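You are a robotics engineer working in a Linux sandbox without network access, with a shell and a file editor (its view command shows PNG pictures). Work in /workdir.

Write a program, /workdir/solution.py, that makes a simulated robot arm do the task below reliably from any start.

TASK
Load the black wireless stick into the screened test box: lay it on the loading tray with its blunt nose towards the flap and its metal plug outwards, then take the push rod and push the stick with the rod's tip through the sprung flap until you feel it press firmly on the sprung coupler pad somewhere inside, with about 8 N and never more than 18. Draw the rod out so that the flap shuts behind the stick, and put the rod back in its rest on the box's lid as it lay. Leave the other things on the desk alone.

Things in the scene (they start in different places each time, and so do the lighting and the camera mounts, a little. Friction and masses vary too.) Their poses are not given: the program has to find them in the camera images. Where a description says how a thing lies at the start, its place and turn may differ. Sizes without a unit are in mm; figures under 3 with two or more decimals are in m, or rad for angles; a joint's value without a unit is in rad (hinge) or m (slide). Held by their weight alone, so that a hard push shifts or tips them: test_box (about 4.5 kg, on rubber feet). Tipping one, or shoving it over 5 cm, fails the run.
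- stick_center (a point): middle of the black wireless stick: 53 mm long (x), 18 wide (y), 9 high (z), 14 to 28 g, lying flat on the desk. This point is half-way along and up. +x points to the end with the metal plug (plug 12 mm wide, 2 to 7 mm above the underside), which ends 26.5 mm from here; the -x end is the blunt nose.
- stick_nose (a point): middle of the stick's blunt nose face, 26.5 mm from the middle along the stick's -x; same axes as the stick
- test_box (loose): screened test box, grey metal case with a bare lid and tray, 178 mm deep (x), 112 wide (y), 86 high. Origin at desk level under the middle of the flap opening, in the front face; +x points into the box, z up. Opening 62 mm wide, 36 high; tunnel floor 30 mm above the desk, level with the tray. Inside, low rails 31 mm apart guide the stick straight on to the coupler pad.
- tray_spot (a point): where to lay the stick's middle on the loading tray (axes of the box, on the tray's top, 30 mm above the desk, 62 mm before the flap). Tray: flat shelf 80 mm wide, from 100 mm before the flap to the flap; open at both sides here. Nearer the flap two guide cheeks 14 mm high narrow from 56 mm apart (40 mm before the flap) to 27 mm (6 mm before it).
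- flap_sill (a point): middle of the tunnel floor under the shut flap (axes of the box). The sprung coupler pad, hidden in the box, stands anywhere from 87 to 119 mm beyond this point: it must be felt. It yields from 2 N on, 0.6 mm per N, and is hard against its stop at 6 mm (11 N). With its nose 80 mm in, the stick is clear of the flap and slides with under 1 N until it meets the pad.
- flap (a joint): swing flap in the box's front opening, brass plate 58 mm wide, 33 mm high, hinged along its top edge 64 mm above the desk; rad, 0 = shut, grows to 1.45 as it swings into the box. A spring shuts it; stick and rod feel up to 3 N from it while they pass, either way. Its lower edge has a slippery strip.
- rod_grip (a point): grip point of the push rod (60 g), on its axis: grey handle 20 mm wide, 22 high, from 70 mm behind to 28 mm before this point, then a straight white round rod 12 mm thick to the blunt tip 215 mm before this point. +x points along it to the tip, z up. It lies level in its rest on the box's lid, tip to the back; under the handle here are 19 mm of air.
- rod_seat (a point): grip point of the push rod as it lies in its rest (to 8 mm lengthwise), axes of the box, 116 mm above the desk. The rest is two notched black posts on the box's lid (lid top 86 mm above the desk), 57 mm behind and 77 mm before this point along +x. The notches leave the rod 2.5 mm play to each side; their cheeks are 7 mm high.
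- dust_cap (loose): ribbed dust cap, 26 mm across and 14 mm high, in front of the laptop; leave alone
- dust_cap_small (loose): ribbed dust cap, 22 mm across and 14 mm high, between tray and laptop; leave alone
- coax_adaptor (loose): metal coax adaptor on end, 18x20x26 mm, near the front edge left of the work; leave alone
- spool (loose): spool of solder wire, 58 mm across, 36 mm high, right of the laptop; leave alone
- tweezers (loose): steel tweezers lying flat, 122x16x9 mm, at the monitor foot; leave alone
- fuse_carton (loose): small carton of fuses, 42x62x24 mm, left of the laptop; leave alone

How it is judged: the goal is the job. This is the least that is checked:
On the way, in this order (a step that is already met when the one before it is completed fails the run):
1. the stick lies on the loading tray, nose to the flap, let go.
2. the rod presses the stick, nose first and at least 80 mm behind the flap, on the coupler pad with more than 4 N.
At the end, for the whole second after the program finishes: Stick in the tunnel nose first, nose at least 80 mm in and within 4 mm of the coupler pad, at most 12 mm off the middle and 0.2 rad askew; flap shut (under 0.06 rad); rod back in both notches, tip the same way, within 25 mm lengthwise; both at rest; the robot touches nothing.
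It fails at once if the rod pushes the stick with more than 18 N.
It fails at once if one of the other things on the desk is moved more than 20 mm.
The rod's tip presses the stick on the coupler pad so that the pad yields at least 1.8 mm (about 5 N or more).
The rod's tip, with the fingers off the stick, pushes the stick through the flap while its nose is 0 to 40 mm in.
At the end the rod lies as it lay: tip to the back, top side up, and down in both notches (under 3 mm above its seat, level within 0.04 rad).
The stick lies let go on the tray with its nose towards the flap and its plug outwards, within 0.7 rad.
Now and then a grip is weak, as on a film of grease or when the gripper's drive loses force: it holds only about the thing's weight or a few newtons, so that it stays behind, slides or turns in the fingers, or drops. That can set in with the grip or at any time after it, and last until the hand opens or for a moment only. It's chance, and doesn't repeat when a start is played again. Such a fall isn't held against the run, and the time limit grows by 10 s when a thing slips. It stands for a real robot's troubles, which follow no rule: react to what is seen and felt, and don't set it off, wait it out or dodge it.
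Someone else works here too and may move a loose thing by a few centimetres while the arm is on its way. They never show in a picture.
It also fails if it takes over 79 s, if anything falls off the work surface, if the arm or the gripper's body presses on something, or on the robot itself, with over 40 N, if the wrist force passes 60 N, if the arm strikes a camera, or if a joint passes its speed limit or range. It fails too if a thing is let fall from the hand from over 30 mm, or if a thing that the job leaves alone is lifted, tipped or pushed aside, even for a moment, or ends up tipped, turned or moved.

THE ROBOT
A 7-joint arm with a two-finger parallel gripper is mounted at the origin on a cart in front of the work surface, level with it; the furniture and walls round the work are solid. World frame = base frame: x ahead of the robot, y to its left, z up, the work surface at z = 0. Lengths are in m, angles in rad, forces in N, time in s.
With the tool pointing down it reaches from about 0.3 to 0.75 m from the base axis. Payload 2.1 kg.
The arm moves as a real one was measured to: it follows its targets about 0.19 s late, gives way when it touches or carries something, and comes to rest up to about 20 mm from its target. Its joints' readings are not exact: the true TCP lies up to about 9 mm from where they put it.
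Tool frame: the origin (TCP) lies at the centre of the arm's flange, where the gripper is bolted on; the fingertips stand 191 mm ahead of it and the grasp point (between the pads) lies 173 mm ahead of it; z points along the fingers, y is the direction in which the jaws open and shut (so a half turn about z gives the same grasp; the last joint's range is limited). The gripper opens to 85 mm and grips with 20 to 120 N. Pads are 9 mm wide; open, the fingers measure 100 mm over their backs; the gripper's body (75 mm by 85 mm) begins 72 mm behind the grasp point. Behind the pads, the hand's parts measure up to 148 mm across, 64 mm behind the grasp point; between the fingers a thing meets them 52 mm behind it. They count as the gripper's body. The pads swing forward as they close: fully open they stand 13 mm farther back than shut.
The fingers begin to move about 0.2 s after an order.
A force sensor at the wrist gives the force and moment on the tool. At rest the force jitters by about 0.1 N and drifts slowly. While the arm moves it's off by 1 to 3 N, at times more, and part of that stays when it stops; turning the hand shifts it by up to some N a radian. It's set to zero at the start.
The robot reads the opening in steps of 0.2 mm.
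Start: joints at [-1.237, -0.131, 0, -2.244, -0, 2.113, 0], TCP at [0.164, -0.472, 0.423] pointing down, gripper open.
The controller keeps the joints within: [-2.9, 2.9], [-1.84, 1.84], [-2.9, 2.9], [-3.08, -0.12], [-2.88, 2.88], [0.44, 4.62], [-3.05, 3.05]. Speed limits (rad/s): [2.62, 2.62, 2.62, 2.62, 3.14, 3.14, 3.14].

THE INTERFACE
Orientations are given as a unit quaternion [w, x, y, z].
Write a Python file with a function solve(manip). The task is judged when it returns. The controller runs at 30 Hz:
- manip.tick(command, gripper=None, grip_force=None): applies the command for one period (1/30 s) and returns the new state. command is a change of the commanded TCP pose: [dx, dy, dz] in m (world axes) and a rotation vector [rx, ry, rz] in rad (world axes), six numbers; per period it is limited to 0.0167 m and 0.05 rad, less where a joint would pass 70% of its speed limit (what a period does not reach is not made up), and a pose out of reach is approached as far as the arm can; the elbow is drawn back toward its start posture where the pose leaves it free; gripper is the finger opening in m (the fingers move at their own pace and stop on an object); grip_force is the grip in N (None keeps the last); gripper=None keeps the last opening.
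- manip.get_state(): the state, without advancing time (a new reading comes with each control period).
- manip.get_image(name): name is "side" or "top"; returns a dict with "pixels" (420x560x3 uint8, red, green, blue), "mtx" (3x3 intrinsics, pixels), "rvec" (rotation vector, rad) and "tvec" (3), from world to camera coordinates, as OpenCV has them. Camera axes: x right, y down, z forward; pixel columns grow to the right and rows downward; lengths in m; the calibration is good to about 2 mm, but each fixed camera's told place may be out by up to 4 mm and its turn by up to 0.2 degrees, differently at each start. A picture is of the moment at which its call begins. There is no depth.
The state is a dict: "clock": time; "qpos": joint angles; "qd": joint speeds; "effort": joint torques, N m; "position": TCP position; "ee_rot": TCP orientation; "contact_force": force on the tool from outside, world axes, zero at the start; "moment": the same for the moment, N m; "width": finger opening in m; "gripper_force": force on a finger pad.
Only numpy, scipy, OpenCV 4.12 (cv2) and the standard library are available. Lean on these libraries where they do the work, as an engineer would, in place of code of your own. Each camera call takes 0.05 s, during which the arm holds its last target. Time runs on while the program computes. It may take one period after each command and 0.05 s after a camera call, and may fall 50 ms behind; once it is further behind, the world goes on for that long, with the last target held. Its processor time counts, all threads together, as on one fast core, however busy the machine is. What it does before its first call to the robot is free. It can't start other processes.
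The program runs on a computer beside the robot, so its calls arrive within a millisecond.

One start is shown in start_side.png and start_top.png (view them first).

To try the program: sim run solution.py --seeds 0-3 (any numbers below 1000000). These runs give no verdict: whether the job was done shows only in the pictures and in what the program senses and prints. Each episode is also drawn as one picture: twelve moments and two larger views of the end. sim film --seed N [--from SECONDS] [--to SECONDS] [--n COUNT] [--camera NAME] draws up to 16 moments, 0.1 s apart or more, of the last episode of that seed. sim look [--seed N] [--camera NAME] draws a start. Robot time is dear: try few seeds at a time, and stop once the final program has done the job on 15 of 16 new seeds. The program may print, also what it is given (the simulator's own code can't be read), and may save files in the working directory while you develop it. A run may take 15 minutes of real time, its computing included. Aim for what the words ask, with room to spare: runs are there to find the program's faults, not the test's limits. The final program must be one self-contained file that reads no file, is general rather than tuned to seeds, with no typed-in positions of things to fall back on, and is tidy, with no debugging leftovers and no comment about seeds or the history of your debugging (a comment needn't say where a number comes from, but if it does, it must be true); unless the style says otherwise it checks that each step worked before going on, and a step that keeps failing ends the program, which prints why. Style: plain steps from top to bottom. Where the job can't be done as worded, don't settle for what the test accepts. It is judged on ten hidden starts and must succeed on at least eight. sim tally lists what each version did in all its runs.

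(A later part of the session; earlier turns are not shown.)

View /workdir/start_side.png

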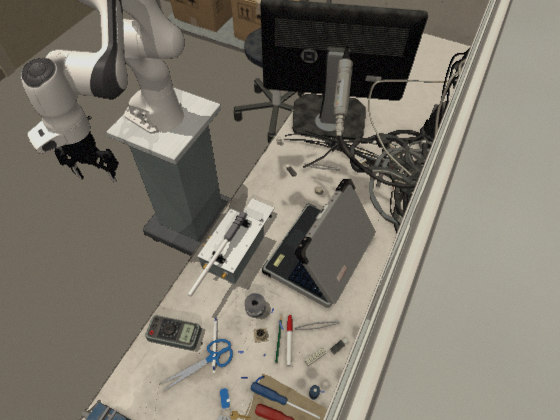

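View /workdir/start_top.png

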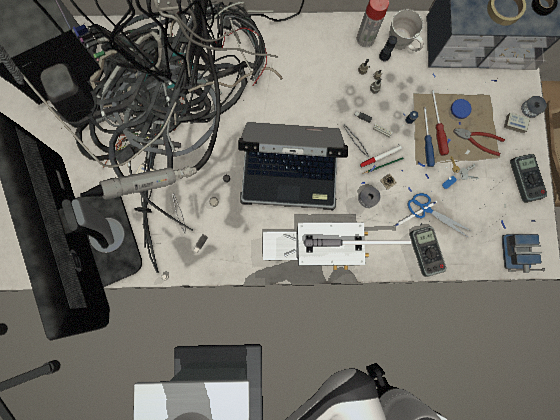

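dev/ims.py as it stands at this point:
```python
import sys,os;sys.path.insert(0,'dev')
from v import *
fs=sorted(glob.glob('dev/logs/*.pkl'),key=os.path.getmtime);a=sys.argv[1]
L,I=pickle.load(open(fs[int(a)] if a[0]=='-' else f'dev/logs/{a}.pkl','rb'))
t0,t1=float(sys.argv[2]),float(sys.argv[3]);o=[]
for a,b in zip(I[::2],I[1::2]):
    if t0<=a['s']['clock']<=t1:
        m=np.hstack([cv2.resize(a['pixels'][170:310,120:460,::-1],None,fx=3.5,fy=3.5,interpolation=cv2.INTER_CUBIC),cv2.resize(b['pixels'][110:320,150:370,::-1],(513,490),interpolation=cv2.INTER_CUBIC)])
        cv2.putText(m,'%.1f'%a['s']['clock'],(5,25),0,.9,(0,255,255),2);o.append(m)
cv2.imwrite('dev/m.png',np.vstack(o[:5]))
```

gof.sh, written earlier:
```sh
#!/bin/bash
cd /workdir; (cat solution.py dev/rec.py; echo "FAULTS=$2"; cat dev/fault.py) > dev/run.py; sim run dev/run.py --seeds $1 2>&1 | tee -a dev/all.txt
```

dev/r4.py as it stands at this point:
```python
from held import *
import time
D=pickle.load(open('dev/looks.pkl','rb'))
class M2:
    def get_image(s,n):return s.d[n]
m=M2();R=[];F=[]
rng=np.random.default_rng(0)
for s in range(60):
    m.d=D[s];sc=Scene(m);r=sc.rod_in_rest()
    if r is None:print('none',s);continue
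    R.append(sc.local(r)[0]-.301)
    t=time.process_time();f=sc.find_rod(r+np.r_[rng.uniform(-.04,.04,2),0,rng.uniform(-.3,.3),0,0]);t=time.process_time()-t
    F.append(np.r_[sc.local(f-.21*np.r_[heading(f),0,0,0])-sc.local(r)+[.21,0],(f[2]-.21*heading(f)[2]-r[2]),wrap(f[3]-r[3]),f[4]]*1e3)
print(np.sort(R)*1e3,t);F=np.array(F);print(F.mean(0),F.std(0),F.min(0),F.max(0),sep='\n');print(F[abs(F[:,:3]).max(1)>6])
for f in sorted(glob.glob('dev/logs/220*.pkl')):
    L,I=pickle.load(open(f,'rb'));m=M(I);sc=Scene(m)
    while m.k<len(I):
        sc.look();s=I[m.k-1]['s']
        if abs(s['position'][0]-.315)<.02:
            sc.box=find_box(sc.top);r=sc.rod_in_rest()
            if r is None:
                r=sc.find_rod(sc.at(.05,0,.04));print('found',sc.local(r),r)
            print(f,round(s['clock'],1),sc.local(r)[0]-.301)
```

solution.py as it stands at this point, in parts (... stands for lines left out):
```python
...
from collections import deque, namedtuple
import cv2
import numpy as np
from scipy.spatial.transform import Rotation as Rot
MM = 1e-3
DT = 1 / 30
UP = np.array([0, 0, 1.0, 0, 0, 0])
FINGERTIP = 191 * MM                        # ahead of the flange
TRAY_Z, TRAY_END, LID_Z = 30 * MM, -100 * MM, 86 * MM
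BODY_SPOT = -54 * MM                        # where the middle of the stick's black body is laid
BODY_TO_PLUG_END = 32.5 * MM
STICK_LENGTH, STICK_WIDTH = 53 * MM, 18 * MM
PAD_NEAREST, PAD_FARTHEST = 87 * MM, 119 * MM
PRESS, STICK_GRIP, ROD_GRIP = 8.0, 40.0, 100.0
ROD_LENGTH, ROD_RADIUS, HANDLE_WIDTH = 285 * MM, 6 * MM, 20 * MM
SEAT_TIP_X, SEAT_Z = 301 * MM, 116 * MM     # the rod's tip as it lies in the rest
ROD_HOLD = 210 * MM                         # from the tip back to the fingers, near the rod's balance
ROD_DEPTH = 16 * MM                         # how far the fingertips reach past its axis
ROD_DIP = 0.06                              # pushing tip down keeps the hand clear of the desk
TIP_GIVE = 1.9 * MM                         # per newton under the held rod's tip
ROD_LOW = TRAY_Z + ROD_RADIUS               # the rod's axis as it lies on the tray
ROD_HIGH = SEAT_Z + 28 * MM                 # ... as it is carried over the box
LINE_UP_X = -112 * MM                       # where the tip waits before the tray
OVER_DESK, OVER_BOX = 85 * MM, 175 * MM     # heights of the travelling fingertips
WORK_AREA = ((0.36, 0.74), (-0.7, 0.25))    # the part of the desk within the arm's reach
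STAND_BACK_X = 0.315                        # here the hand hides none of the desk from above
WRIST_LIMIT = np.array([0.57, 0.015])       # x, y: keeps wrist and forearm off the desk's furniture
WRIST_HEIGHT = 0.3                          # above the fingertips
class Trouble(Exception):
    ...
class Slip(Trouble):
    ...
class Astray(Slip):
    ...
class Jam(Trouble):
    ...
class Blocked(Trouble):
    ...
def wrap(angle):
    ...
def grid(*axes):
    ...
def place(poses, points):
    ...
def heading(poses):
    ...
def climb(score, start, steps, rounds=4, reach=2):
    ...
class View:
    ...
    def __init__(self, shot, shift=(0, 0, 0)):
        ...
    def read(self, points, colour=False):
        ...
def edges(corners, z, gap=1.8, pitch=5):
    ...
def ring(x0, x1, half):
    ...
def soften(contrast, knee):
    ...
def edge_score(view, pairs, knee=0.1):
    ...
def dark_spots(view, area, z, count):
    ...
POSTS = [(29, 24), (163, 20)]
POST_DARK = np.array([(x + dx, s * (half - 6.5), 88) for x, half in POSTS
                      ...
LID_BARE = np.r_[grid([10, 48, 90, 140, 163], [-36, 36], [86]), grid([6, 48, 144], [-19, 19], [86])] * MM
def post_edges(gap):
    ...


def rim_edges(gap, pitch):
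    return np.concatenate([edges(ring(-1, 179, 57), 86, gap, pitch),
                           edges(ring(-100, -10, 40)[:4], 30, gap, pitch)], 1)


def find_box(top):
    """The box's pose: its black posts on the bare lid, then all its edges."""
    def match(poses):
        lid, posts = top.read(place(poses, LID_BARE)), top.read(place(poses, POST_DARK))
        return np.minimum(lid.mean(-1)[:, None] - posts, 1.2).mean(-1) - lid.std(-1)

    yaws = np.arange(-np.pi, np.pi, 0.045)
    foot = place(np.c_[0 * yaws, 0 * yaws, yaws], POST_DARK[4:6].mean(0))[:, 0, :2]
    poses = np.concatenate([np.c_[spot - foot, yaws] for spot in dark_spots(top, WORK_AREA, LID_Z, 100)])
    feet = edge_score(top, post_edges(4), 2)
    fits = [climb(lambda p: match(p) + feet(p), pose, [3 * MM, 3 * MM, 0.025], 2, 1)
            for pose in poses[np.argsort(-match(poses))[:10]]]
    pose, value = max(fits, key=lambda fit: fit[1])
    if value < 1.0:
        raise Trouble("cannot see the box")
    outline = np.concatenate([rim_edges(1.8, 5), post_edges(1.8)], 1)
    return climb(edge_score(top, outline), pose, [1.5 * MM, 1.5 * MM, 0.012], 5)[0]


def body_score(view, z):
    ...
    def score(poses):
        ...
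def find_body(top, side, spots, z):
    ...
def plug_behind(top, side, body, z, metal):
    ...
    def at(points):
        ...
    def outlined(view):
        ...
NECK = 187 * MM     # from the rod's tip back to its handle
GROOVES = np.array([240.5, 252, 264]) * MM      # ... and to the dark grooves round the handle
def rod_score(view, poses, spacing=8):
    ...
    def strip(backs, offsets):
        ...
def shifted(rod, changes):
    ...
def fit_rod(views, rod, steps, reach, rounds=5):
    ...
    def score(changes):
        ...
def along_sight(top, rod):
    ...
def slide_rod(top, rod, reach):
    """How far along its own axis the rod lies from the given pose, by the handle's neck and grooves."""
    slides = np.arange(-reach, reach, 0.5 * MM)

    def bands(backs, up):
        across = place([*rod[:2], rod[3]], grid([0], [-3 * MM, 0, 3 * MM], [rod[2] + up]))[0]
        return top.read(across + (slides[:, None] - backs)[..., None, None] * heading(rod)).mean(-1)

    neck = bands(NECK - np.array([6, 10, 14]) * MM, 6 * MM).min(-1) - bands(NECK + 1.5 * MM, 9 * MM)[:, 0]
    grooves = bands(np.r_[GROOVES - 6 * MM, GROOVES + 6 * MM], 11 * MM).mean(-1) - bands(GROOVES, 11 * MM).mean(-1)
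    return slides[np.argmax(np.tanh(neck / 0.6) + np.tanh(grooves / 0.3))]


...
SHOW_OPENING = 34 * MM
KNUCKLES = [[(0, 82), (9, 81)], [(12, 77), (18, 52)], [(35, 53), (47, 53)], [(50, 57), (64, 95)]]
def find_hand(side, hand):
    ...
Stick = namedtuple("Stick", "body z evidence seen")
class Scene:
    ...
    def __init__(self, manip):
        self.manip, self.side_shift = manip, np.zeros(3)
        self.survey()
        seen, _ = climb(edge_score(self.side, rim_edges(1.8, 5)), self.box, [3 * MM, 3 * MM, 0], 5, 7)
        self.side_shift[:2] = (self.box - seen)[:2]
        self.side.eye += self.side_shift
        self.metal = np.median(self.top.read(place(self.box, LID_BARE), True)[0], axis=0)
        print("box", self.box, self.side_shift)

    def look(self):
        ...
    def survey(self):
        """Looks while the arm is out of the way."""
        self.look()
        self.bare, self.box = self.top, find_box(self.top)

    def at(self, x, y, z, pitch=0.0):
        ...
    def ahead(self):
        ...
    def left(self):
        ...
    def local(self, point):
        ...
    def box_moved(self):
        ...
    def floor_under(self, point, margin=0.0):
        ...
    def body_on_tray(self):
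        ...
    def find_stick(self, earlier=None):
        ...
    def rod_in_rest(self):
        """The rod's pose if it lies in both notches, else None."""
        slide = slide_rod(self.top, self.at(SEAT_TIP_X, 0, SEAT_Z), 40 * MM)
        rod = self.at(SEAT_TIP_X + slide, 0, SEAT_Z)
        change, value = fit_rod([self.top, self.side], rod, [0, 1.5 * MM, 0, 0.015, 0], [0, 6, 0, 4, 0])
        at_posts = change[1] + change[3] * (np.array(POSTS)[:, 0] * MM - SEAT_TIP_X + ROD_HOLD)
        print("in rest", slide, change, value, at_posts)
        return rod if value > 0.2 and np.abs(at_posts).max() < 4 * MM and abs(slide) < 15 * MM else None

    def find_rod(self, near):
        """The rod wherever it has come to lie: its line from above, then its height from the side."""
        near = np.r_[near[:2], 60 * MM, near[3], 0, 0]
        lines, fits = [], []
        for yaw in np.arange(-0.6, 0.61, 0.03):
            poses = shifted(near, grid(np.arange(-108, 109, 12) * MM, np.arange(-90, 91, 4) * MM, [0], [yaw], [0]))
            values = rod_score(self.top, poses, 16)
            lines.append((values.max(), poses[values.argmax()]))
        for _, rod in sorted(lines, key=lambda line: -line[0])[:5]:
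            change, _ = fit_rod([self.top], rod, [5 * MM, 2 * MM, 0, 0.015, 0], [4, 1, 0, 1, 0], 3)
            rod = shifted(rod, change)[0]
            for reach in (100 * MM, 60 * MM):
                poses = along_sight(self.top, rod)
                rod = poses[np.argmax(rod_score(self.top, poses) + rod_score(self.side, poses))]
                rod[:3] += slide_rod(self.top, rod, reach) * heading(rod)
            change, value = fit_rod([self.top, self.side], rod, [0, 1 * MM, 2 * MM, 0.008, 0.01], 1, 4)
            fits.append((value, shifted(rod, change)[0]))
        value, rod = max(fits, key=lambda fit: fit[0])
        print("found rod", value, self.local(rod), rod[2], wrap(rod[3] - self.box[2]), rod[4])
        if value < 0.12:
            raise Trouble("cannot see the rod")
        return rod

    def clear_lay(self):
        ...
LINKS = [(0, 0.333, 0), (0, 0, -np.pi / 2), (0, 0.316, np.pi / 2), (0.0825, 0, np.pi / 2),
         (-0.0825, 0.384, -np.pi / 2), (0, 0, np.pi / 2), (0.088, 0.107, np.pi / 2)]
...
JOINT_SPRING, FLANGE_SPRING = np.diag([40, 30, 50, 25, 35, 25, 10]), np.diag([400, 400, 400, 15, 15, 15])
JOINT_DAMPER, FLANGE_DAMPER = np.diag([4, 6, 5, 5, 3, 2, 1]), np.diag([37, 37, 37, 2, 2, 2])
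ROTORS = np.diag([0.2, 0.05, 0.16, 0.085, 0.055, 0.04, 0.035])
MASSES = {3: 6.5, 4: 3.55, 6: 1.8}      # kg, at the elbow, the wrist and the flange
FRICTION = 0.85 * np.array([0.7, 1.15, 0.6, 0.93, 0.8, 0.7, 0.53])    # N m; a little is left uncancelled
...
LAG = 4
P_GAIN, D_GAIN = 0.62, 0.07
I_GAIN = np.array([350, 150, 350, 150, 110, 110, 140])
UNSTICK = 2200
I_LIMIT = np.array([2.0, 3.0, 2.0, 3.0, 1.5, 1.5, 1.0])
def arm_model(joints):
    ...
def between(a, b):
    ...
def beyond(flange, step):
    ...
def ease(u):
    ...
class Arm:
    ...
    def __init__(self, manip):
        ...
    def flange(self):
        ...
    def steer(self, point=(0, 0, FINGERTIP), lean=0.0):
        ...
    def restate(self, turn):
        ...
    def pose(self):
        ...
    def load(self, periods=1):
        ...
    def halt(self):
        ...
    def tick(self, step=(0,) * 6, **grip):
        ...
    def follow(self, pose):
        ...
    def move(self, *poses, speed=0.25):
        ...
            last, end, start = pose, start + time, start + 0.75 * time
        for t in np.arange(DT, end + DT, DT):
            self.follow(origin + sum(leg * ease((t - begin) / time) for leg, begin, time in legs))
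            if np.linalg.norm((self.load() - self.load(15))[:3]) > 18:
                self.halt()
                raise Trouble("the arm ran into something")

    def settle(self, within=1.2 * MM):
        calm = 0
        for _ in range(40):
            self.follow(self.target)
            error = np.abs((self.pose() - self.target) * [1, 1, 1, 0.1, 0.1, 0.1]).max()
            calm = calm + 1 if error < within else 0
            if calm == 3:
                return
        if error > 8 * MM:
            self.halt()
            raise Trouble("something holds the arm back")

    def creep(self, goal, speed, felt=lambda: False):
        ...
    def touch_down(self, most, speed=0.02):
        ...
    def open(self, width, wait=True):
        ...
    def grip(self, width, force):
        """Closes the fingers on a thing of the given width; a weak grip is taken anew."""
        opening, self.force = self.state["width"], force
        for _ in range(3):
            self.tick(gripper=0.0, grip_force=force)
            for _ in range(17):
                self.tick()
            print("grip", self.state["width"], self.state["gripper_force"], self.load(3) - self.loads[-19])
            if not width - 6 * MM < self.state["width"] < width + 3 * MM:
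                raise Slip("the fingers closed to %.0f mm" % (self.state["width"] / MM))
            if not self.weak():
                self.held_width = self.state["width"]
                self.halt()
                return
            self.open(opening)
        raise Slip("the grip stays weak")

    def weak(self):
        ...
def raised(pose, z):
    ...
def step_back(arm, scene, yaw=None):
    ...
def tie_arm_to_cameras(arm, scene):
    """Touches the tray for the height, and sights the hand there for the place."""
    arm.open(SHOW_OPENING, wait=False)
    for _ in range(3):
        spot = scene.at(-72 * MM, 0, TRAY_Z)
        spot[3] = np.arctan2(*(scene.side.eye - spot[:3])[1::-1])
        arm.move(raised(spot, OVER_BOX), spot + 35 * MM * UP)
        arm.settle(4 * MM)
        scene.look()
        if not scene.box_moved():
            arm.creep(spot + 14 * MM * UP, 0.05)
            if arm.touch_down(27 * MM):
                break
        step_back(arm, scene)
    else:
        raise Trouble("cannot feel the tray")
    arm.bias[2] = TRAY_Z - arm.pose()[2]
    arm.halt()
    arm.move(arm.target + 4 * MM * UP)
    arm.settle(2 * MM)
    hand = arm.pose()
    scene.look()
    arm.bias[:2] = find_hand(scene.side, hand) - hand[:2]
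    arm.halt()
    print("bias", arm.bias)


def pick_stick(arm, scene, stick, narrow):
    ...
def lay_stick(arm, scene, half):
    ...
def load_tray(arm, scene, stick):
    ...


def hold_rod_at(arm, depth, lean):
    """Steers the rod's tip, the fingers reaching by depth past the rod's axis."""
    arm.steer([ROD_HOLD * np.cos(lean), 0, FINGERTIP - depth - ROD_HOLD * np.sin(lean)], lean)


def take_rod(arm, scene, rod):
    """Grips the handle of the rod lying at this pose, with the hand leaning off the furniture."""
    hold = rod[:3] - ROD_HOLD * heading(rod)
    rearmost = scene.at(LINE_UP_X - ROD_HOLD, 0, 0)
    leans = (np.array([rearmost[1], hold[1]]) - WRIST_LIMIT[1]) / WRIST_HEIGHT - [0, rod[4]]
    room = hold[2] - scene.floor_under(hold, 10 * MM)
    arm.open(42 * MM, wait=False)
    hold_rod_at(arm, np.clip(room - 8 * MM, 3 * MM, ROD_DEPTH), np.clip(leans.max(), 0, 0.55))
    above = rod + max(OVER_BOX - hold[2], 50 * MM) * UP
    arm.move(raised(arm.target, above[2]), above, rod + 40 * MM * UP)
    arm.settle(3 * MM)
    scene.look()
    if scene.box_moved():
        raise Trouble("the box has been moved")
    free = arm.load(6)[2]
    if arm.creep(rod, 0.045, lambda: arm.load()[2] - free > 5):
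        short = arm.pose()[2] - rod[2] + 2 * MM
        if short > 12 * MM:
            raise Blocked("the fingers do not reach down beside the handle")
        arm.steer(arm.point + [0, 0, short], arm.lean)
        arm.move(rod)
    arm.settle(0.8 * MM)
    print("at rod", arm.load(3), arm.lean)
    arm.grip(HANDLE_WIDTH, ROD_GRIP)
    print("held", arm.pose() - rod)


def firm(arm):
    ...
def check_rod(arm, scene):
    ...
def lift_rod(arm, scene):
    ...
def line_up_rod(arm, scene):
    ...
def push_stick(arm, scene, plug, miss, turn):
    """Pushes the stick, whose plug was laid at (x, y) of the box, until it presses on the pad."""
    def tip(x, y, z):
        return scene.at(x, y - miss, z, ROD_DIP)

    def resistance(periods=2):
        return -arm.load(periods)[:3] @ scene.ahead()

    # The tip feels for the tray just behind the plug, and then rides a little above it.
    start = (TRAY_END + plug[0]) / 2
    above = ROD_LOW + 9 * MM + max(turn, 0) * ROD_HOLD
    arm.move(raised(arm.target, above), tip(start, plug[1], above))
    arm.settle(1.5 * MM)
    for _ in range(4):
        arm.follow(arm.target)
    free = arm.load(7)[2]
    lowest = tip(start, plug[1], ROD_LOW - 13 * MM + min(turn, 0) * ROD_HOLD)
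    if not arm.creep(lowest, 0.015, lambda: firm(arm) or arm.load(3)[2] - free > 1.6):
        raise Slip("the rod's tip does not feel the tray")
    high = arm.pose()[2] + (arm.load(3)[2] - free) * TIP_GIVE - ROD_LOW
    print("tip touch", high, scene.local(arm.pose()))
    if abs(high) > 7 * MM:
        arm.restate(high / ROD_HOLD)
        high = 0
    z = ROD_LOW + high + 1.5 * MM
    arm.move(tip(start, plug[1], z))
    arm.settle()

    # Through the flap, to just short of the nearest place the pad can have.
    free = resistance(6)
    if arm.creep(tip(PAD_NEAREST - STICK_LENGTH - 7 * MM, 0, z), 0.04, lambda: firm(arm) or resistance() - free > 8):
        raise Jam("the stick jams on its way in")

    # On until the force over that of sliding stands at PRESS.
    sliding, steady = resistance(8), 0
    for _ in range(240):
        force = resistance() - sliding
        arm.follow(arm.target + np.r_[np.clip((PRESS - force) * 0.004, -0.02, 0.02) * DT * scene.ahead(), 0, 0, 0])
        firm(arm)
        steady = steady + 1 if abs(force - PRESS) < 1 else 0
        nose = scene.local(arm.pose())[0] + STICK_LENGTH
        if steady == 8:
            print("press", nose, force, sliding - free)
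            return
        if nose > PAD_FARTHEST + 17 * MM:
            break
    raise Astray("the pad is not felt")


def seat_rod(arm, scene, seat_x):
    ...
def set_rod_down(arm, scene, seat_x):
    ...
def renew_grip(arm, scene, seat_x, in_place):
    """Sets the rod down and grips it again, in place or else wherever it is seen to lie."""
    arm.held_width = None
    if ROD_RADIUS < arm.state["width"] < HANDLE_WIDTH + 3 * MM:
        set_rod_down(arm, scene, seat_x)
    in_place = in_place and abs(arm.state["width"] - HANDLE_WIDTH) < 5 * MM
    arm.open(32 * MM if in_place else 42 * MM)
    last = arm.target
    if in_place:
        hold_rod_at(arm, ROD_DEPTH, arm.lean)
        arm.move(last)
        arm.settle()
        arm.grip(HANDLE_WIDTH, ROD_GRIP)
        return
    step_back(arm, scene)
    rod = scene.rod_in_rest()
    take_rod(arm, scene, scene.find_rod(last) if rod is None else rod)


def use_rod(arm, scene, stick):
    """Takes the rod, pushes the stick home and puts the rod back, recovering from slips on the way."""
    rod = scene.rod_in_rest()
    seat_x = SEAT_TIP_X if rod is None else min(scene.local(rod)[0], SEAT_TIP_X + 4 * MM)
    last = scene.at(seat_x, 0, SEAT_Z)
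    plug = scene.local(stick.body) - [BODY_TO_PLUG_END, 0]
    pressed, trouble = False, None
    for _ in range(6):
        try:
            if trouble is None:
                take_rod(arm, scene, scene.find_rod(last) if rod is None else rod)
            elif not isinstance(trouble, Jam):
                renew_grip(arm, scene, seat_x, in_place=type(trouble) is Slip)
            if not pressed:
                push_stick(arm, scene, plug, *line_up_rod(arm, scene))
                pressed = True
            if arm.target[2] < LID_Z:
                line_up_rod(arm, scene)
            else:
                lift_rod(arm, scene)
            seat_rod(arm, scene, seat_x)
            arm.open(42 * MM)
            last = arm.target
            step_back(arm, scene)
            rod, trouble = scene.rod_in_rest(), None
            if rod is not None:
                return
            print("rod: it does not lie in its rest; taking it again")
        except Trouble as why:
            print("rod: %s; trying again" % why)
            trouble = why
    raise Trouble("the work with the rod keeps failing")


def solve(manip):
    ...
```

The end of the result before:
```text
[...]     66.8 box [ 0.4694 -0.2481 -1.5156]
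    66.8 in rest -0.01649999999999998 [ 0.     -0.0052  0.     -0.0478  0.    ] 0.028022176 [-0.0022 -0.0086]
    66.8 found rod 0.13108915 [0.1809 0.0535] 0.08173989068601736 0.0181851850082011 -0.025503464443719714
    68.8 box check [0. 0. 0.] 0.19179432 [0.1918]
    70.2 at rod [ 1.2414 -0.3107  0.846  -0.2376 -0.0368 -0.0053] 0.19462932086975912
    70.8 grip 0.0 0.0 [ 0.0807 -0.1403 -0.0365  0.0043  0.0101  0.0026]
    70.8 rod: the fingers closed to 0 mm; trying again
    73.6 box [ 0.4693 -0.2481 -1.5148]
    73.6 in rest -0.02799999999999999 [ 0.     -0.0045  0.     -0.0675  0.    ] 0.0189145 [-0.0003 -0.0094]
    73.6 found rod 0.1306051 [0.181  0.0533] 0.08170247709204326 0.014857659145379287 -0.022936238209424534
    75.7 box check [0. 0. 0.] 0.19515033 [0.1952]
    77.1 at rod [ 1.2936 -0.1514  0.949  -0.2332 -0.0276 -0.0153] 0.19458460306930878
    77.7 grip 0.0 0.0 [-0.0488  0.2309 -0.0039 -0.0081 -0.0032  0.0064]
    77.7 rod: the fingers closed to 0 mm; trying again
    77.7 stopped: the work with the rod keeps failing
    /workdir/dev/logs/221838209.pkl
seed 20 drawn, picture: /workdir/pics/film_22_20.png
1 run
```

```bash
cd /workdir && python3 dev/ims.py 221838209 47 54
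```

View /workdir/dev/m.png

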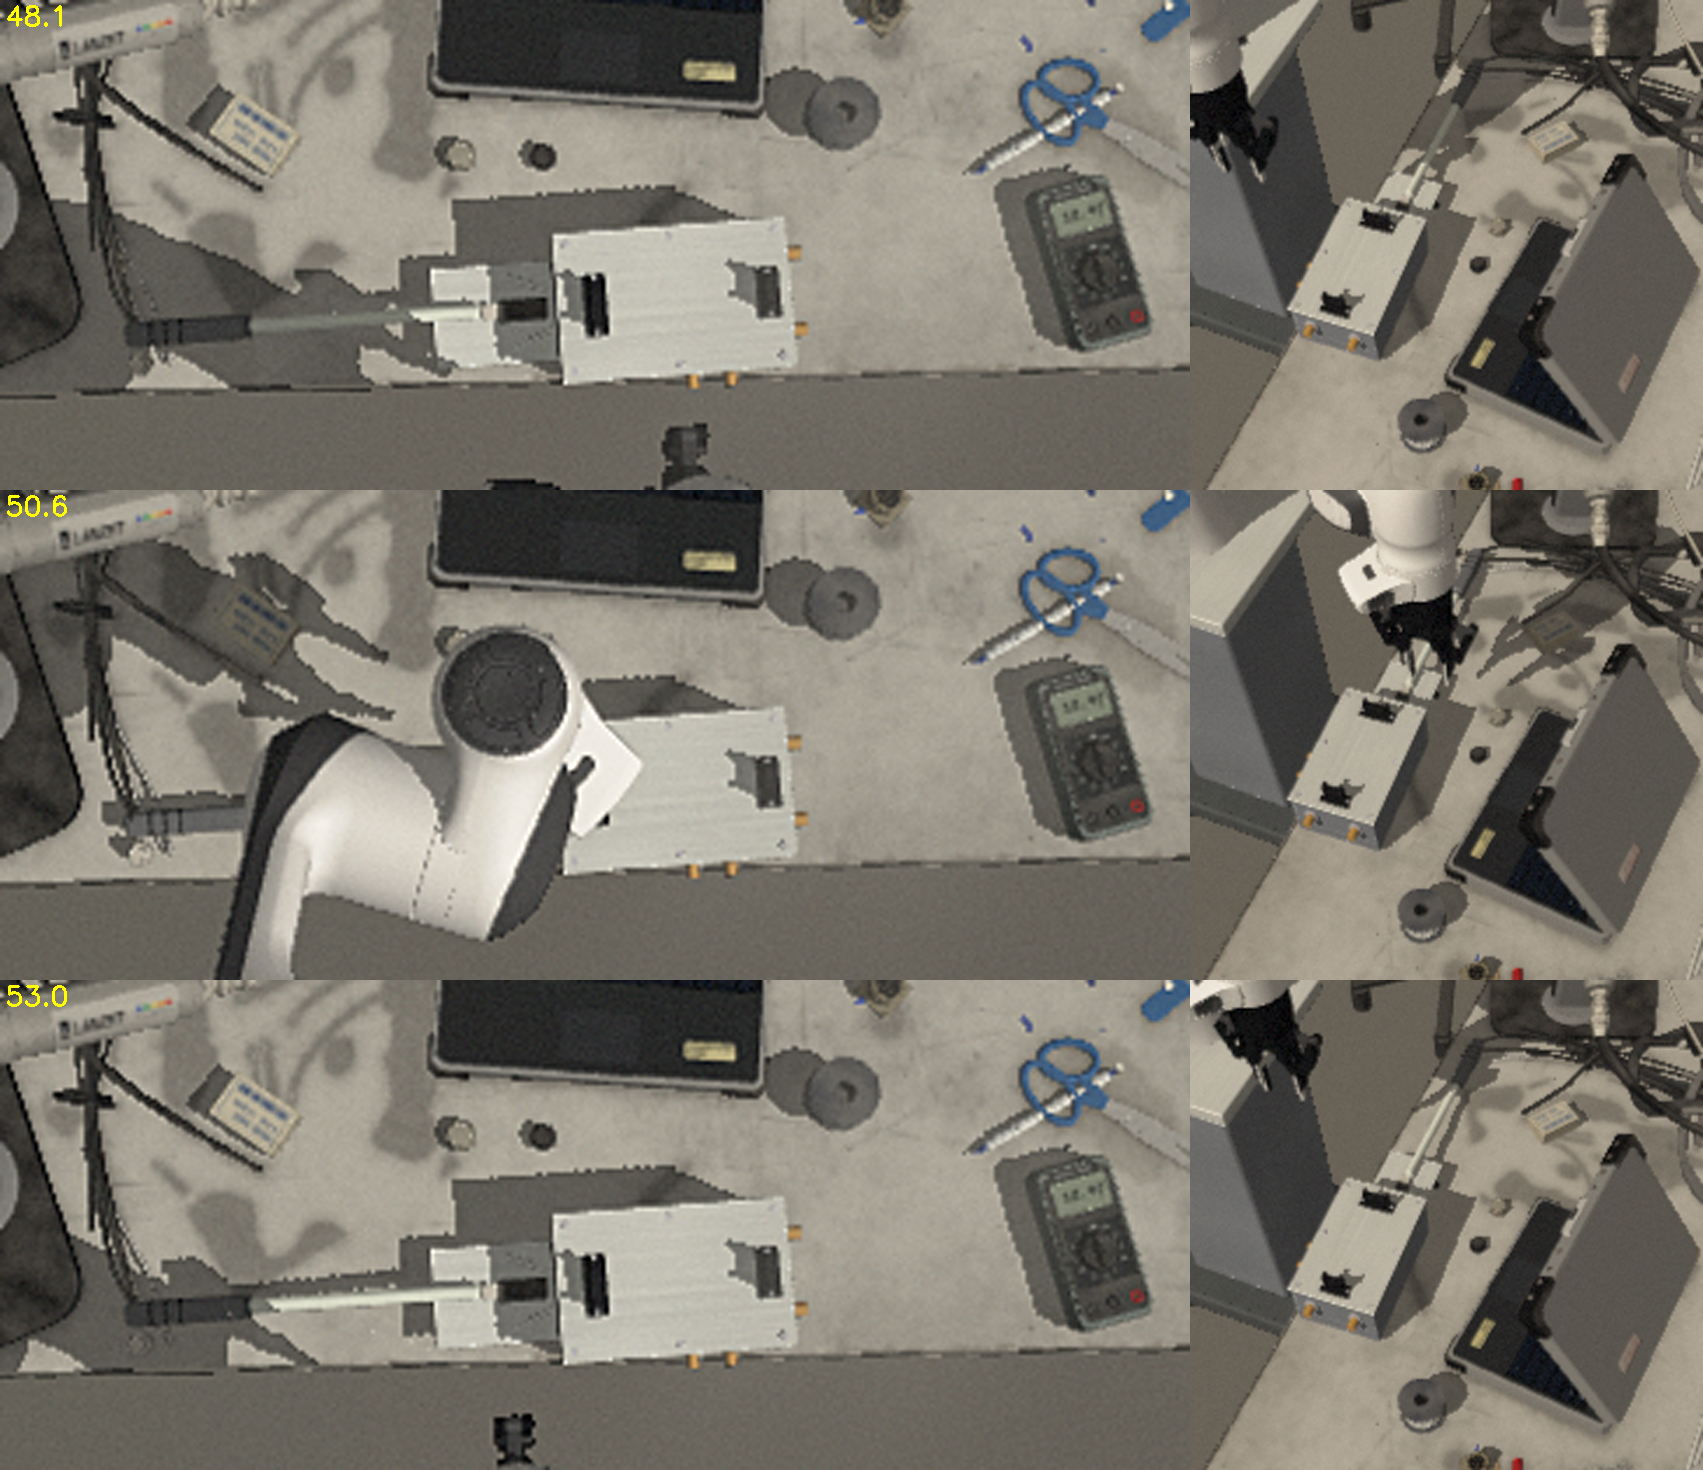

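```bash
cd /workdir && python3 - <<'E'
s=open('solution.py').read()
def rep(a,b):
    global s
    assert s.count(a)==1,(s.count(a),a)
    s=s.replace(a,b)
rep('''def find_box(top):
    """The box's pose: its black posts on the bare lid, then all its edges."""''','''def find_box(top, earlier):
    """The box's pose, near the earlier one if there is one: its black posts on the lid, then all its edges."""''')
rep('''for spot in dark_spots(top, WORK_AREA, LID_Z, 100)])
''','''for spot in dark_spots(top, WORK_AREA, LID_Z, 100)])
    if earlier is not None:
        near = (np.linalg.norm((poses - earlier)[:, :2], axis=1) < 0.07) & (np.cos(poses[:, 2] - earlier[2]) > 0.85)
        poses = np.r_[poses[near], [earlier]]
''')
rep('''        self.manip, self.side_shift = manip, np.zeros(3)
''','''        self.manip, self.side_shift, self.box = manip, np.zeros(3), None
''')
rep('find_box(self.top)','find_box(self.top, self.box)')
rep('''    def find_rod(self, near):
        """The rod wherever it has come to lie: its line from above, then its height from the side."""
        near = np.r_[near[:2], 60 * MM, near[3], 0, 0]
        lines, fits = [], []
        for yaw in np.arange(-0.6, 0.61, 0.03):
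            poses = shifted(near, grid(np.arange(-108, 109, 12) * MM, np.arange(-90, 91, 4) * MM, [0], [yaw], [0]))
            values = rod_score(self.top, poses, 16)
            lines.append((values.max(), poses[values.argmax()]))
        for _, rod in sorted(lines, key=lambda line: -line[0])[:5]:
            change, _ = fit_rod([self.top], rod, [5 * MM, 2 * MM, 0, 0.015, 0], [4, 1, 0, 1, 0], 3)
''','''    def find_rod(self):
        """The rod wherever it has come to lie: its line from above, then its height from the side."""
        lines, fits = [], []
        for x in np.arange(-200, 381, 30) * MM:
            poses = shifted(self.at(x, 0, 60 * MM), grid([0], np.arange(-88, 89, 4) * MM, [0], np.arange(-0.6, 0.61, 0.03), [0]))
            values = rod_score(self.top, poses, 16)
            lines.append((values.max(), poses[values.argmax()]))
        for _, rod in sorted(lines, key=lambda line: -line[0])[:7]:
            change, _ = fit_rod([self.top], rod, [5 * MM, 2 * MM, 0, 0.015, 0], [3, 1, 0, 1, 0], 3)
''')
rep('''        if value < 0.12:
            raise Trouble("cannot see the rod")''','''        if value < 0.14:
            raise Trouble("cannot see the rod")''')
rep('''    arm.held_width = None
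    if ROD_RADIUS < arm.state''','''    arm.wait(0.3)
    if ROD_RADIUS < arm.state''')
rep('''    last = arm.target
    if in_place:
        hold_rod_at(arm, ROD_DEPTH, arm.lean)
        arm.move(last)
        arm.settle()
        arm.grip(HANDLE_WIDTH, ROD_GRIP)
        return
    step_back(arm, scene)
    rod = scene.rod_in_rest()
    take_rod(arm, scene, scene.find_rod(last) if rod is None else rod)
''','''    if in_place:
        rod = arm.target
        hold_rod_at(arm, ROD_DEPTH, arm.lean)
        arm.move(rod)
        arm.settle()
        arm.grip(HANDLE_WIDTH, ROD_GRIP)
    else:
        step_back(arm, scene)
        take_rod(arm, scene, scene.rod_in_rest())
''')
rep('''    """Grips the handle of the rod lying at this pose, with the hand leaning off the furniture."""
''','''    """Grips the rod lying at this pose (None: wherever it is found), the hand leaning off the furniture."""
    rod = scene.find_rod() if rod is None else rod
''')
rep('take_rod(arm, scene, scene.find_rod(last) if rod is None else rod)','take_rod(arm, scene, rod)')
rep('''    last = scene.at(seat_x, 0, SEAT_Z)
''','')
rep('''            last = arm.target
''','')
rep('''    def settle(self,''','''    def wait(self, seconds):
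        for _ in range(round(seconds / DT)):
            self.follow(self.target)

    def settle(self,''')
rep('''    for _ in range(3):
        arm.follow(arm.target)
''','''    arm.wait(0.1)
''')
rep('''    for _ in range(4):
        arm.follow(arm.target)
''','''    arm.wait(0.13)
''')
open('solution.py','w').write(s)
E
sed -i 's/sc.find_rod(r+np.r_\[rng.uniform(-.04,.04,2),0,rng.uniform(-.3,.3),0,0\])/sc.find_rod()/; s/sc.find_rod(sc.at(.05,0,.04))/sc.find_rod()/; s/find_box(sc.top)/find_box(sc.top,sc.box)/; s/220\*.pkl/22*.pkl/' dev/r4.py; sed -i "s/^rng=.*/S.print=lambda *a:print(*a) if a[0]=='found rod' and a[1]<.25 else None/" dev/r4.py; python3 dev/r4.py | cut -c1-200
```

```text
[-7.5 -7.5 -7.5 -7.5 -7.  -6.5 -6.5 -6.  -5.  -5.  -5.  -5.  -5.  -4.5 -4.  -4.  -4.  -3.5 -2.5 -2.  -2.  -1.5 -1.5 -1.5 -1.  -1.  -0.5 -0.5  0.   0.   0.5  1.   1.   1.   1.   2.5  3.   3.   4.
  4.   4.5  4.5  4.5  5.   5.5  6.   6.   6.5  6.5  6.5  6.5  7.   7.   7.5  8.   8.   8.   8.   8.5  8.5] 1.285696600999998
[ -0.1441   0.0969  -0.6705   1.0349 -10.65  ]
[ 0.42    0.5955  2.5259  5.3469 16.6245]
[ -0.8777  -1.131   -8.6143 -10.25   -67.3952]
[ 1.0617  1.7768  3.75    9.984  17.8044]
[[  1.0617  -0.9411  -8.6143   2.358  -67.3952]]
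dev/logs/220410178.pkl 10.0 -0.0005000000000000004
dev/logs/220410178.pkl 22.9 -0.0004999999999999449
dev/logs/220412405.pkl 19.4 -0.0014999999999999458
found rod 0.16459575 [0.0563 0.0013] 0.03796250184570186 0.0 0.00375
found [0.0563 0.0013] [ 0.5197 -0.3519  0.038  -1.6183  0.0037  0.    ]
dev/logs/220412405.pkl 72.4 -0.2447126560420021
dev/logs/220690577.pkl 16.5 -0.0019999999999998908
dev/logs/220690577.pkl 46.0 -0.0019999999999998908
dev/logs/220693151.pkl 19.6 -0.0014999999999999458
dev/logs/220693151.pkl 47.2 0.007000000000000117
dev/logs/220920220.pkl 9.8 -0.0015000000000000013
dev/logs/220920220.pkl 22.0 -0.0014999999999999458
dev/logs/220960114.pkl 20.8 0.003000000000000058
dev/logs/220960114.pkl 49.2 0.0035000000000000586
dev/logs/220960924.pkl 17.6 0.00599999999999995
dev/logs/220960924.pkl 44.9 0.0040000000000000036
dev/logs/220975733.pkl 9.5 0.007000000000000117
dev/logs/220975733.pkl 24.9 0.007000000000000062
dev/logs/220975733.pkl 53.5 0.0035000000000000586
dev/logs/221642654.pkl 16.7 -0.004999999999999949
dev/logs/221642654.pkl 54.4 -0.008499999999999952
dev/logs/221838209.pkl 8.7 -0.00649999999999995
dev/logs/221838209.pkl 17.0 -0.00649999999999995
dev/logs/221838209.pkl 27.8 -0.00649999999999995
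found [-0.0629  0.0038] [ 0.4695 -0.1852  0.0404 -1.5231 -0.0997  0.    ]
dev/logs/221838209.pkl 48.1 -0.36386673914984236
found [-0.0628  0.0042] [ 0.4702 -0.1852  0.0465 -1.5204 -0.1168  0.    ]
dev/logs/221838209.pkl 53.0 -0.36378958462742733
found [-0.0619  0.0037] [ 0.4697 -0.1862  0.0437 -1.524  -0.099   0.    ]
dev/logs/221838209.pkl 59.9 -0.36294071980614967
found [-0.0626  0.0041] [ 0.47   -0.1854  0.0466 -1.5234 -0.1159  0.    ]
dev/logs/221838209.pkl 66.8 -0.36362854426602353
found [-0.0625  0.004 ] [ 0.4699 -0.1855  0.0452 -1.5217 -0.1105  0.    ]
dev/logs/221838209.pkl 73.6 -0.36354033715424217
```

```bash
cd /workdir && python3 - <<'E'
s=open('solution.py').read()
def rep(a,b):
    global s
    assert s.count(a)==1,(s.count(a),a)
    s=s.replace(a,b)
rep('''    """How far along its own axis the rod lies from the given pose, by the handle's neck and grooves."""''',
'''    """How far along its axis from this pose the handle's neck and grooves are seen, and how well."""''')
rep('''    return slides[np.argmax(np.tanh(neck / 0.6) + np.tanh(grooves / 0.3))]
''','''    values = (np.tanh(neck / 0.6) + np.tanh(grooves / 0.3)) / 10
    return slides[values.argmax()], values.max()
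''')
rep("slide = slide_rod(self.top, self.at","slide, _ = slide_rod(self.top, self.at")
rep('''                rod[:3] += slide_rod(self.top, rod, reach) * heading(rod)
''','''                slide, marks = slide_rod(self.top, rod, reach)
                rod[:3] += slide * heading(rod)
''')
rep("fits.append((value, shifted(rod, change)[0]))","fits.append((value + marks, shifted(rod, change)[0]))")
rep("if value < 0.14:","if value < 0.24:")
open('solution.py','w').write(s)
E
sed -i 's/a\[1\]<.25/a[1]<.42/' dev/r4.py; python3 dev/r4.py | grep -v "^dev" | cut -c1-200; dev/gof.sh 20 "[('push_stick',1,3.6,'drop')]" | cut -c1-200 | tail -32
```

```text
[-7.5 -7.5 -7.5 -7.5 -7.  -6.5 -6.5 -6.  -5.  -5.  -5.  -5.  -5.  -4.5 -4.  -4.  -4.  -3.5 -2.5 -2.  -2.  -1.5 -1.5 -1.5 -1.  -1.  -0.5 -0.5  0.   0.   0.5  1.   1.   1.   1.   2.5  3.   3.   4.
  4.   4.5  4.5  4.5  5.   5.5  6.   6.   6.5  6.5  6.5  6.5  7.   7.   7.5  8.   8.   8.   8.   8.5  8.5] 1.3350190700000013
[ -0.1206   0.0919  -0.6828   1.1107 -10.8326]
[ 0.4124  0.5968  2.568   5.2673 16.5006]
[ -0.8562  -1.131   -8.6143 -11.25   -67.3952]
[ 1.0617  1.6875  3.75    9.7778 17.8044]
[[  1.0617  -0.9411  -8.6143   2.358  -67.3952]]
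found rod 0.35011637 [0.0563 0.0013] 0.03796250184570186 0.0 0.00375
found [0.0563 0.0013] [ 0.5197 -0.3519  0.038  -1.6183  0.0037  0.    ]
found [-0.0622  0.0024] [ 0.4682 -0.186   0.035  -1.5323 -0.0634  0.    ]
found [-0.0621  0.0037] [ 0.4697 -0.186   0.0437 -1.5235 -0.0991  0.    ]
found [-0.062   0.0036] [ 0.4696 -0.1861  0.0436 -1.5245 -0.0987  0.    ]
found [-0.0626  0.0042] [ 0.47   -0.1854  0.0461 -1.5216 -0.1152  0.    ]
found [-0.062   0.0037] [ 0.4697 -0.186   0.0431 -1.5227 -0.0981  0.    ]
    20.8 box check [ 0.0004 -0.0004  0.    ] 0.15867318 [0.158]
    23.4 at rod [ 1.5664 -0.3635  0.9698 -0.2733 -0.0239 -0.003 ] 0.19448174359119252
    24.0 grip 0.01661 99.03714628719172 [ 0.0302 -0.2025 -0.7512 -0.029  -0.0055  0.0089]
    24.0 held [-0.0007  0.     -0.0003 -0.0001  0.0004 -0.0007]
    27.5 held rod [ 0.     -0.0021  0.     -0.0135 -0.0344] 0.21503651 -0.03437500000000001 0.21503651 (array([ 0.    , -0.0009,  0.    , -0.021 ,  0.    ]), np.float32(0.22249788))
    27.5 box check [0. 0. 0.] 0.19891815 [0.1989]
    29.7 tip touch -0.004380073738549539 [-0.0939  0.0065]
    31.1 INJECT drop
    31.3 rod: the grip has gone weak; trying again
    34.1 box [ 0.4695 -0.2481 -1.5158]
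    34.1 in rest -0.01699999999999998 [ 0.     -0.0057  0.     -0.0478  0.    ] 0.028251966 [-0.0028 -0.0092]
    34.1 found rod 0.47160786 [-0.0513 -0.0023] 0.033194466744819004 -0.0170209049389074 -0.04447959713200883
    36.3 box check [0. 0. 0.] 0.19517508 [0.1952]
    37.7 at rod [ 1.5946 -0.3116  0.5424 -0.1947 -0.0352 -0.0092] 0.1945713801243374
    38.3 grip 0.01661 97.63127400101439 [-0.0544  0.415   0.3416  0.0206 -0.0237 -0.003 ]
    38.3 held [ 0.0014 -0.0006  0.0006  0.0011 -0.0014  0.0021]
    40.4 held rod [ 0.     -0.0017  0.      0.0075 -0.0063] 0.227442 -0.00625 0.227442 (array([ 0.    , -0.0015,  0.    ,  0.0105,  0.    ]), np.float32(0.21787263))
    40.4 box check [-0.0004  0.      0.0037] 0.19897267 [0.1989]
    42.7 tip touch -0.005594906550160067 [-0.0936  0.0015]
    48.8 press 0.10771964274787632 7.745518681741645 2.779178671074507
    52.7 held rod [ 0.     -0.0015  0.      0.0045 -0.0188] 0.23379654 -0.018750000000000003 0.23379654 (array([ 0.    , -0.0017,  0.    ,  0.0105,  0.    ]), np.float32(0.23436278))
    52.7 box check [-0.0004  0.      0.0037] 0.19712201 [0.197]
    55.5 held rod [ 0.      0.0032  0.      0.0195 -0.0313] 0.1333073 -0.03125000000000001 0.1333073 (array([0.    , 0.0056, 0.    , 0.0045, 0.    ]), np.float32(-0.0022853038))
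    55.5 box check [ 0.0007 -0.0008  0.    ] 0.1488193 [0.1426]
    57.6 seat [-0.001  -0.0005  0.0022 -0.0013 -0.0008 -0.0004] [-1.0286  0.0701  2.5456  0.0867  0.2841 -0.0378]
    60.1 box [ 0.4692 -0.248  -1.5143]
    60.1 in rest -0.009499999999999974 [0.     0.0012 0.     0.0037 0.    ] 0.32816502 [0.001  0.0015]
    60.1 tray 0.0938384
    60.1 done
    /workdir/dev/logs/222127751.pkl
seed 20 drawn, picture: /workdir/pics/film_23_20.png
1 run
```

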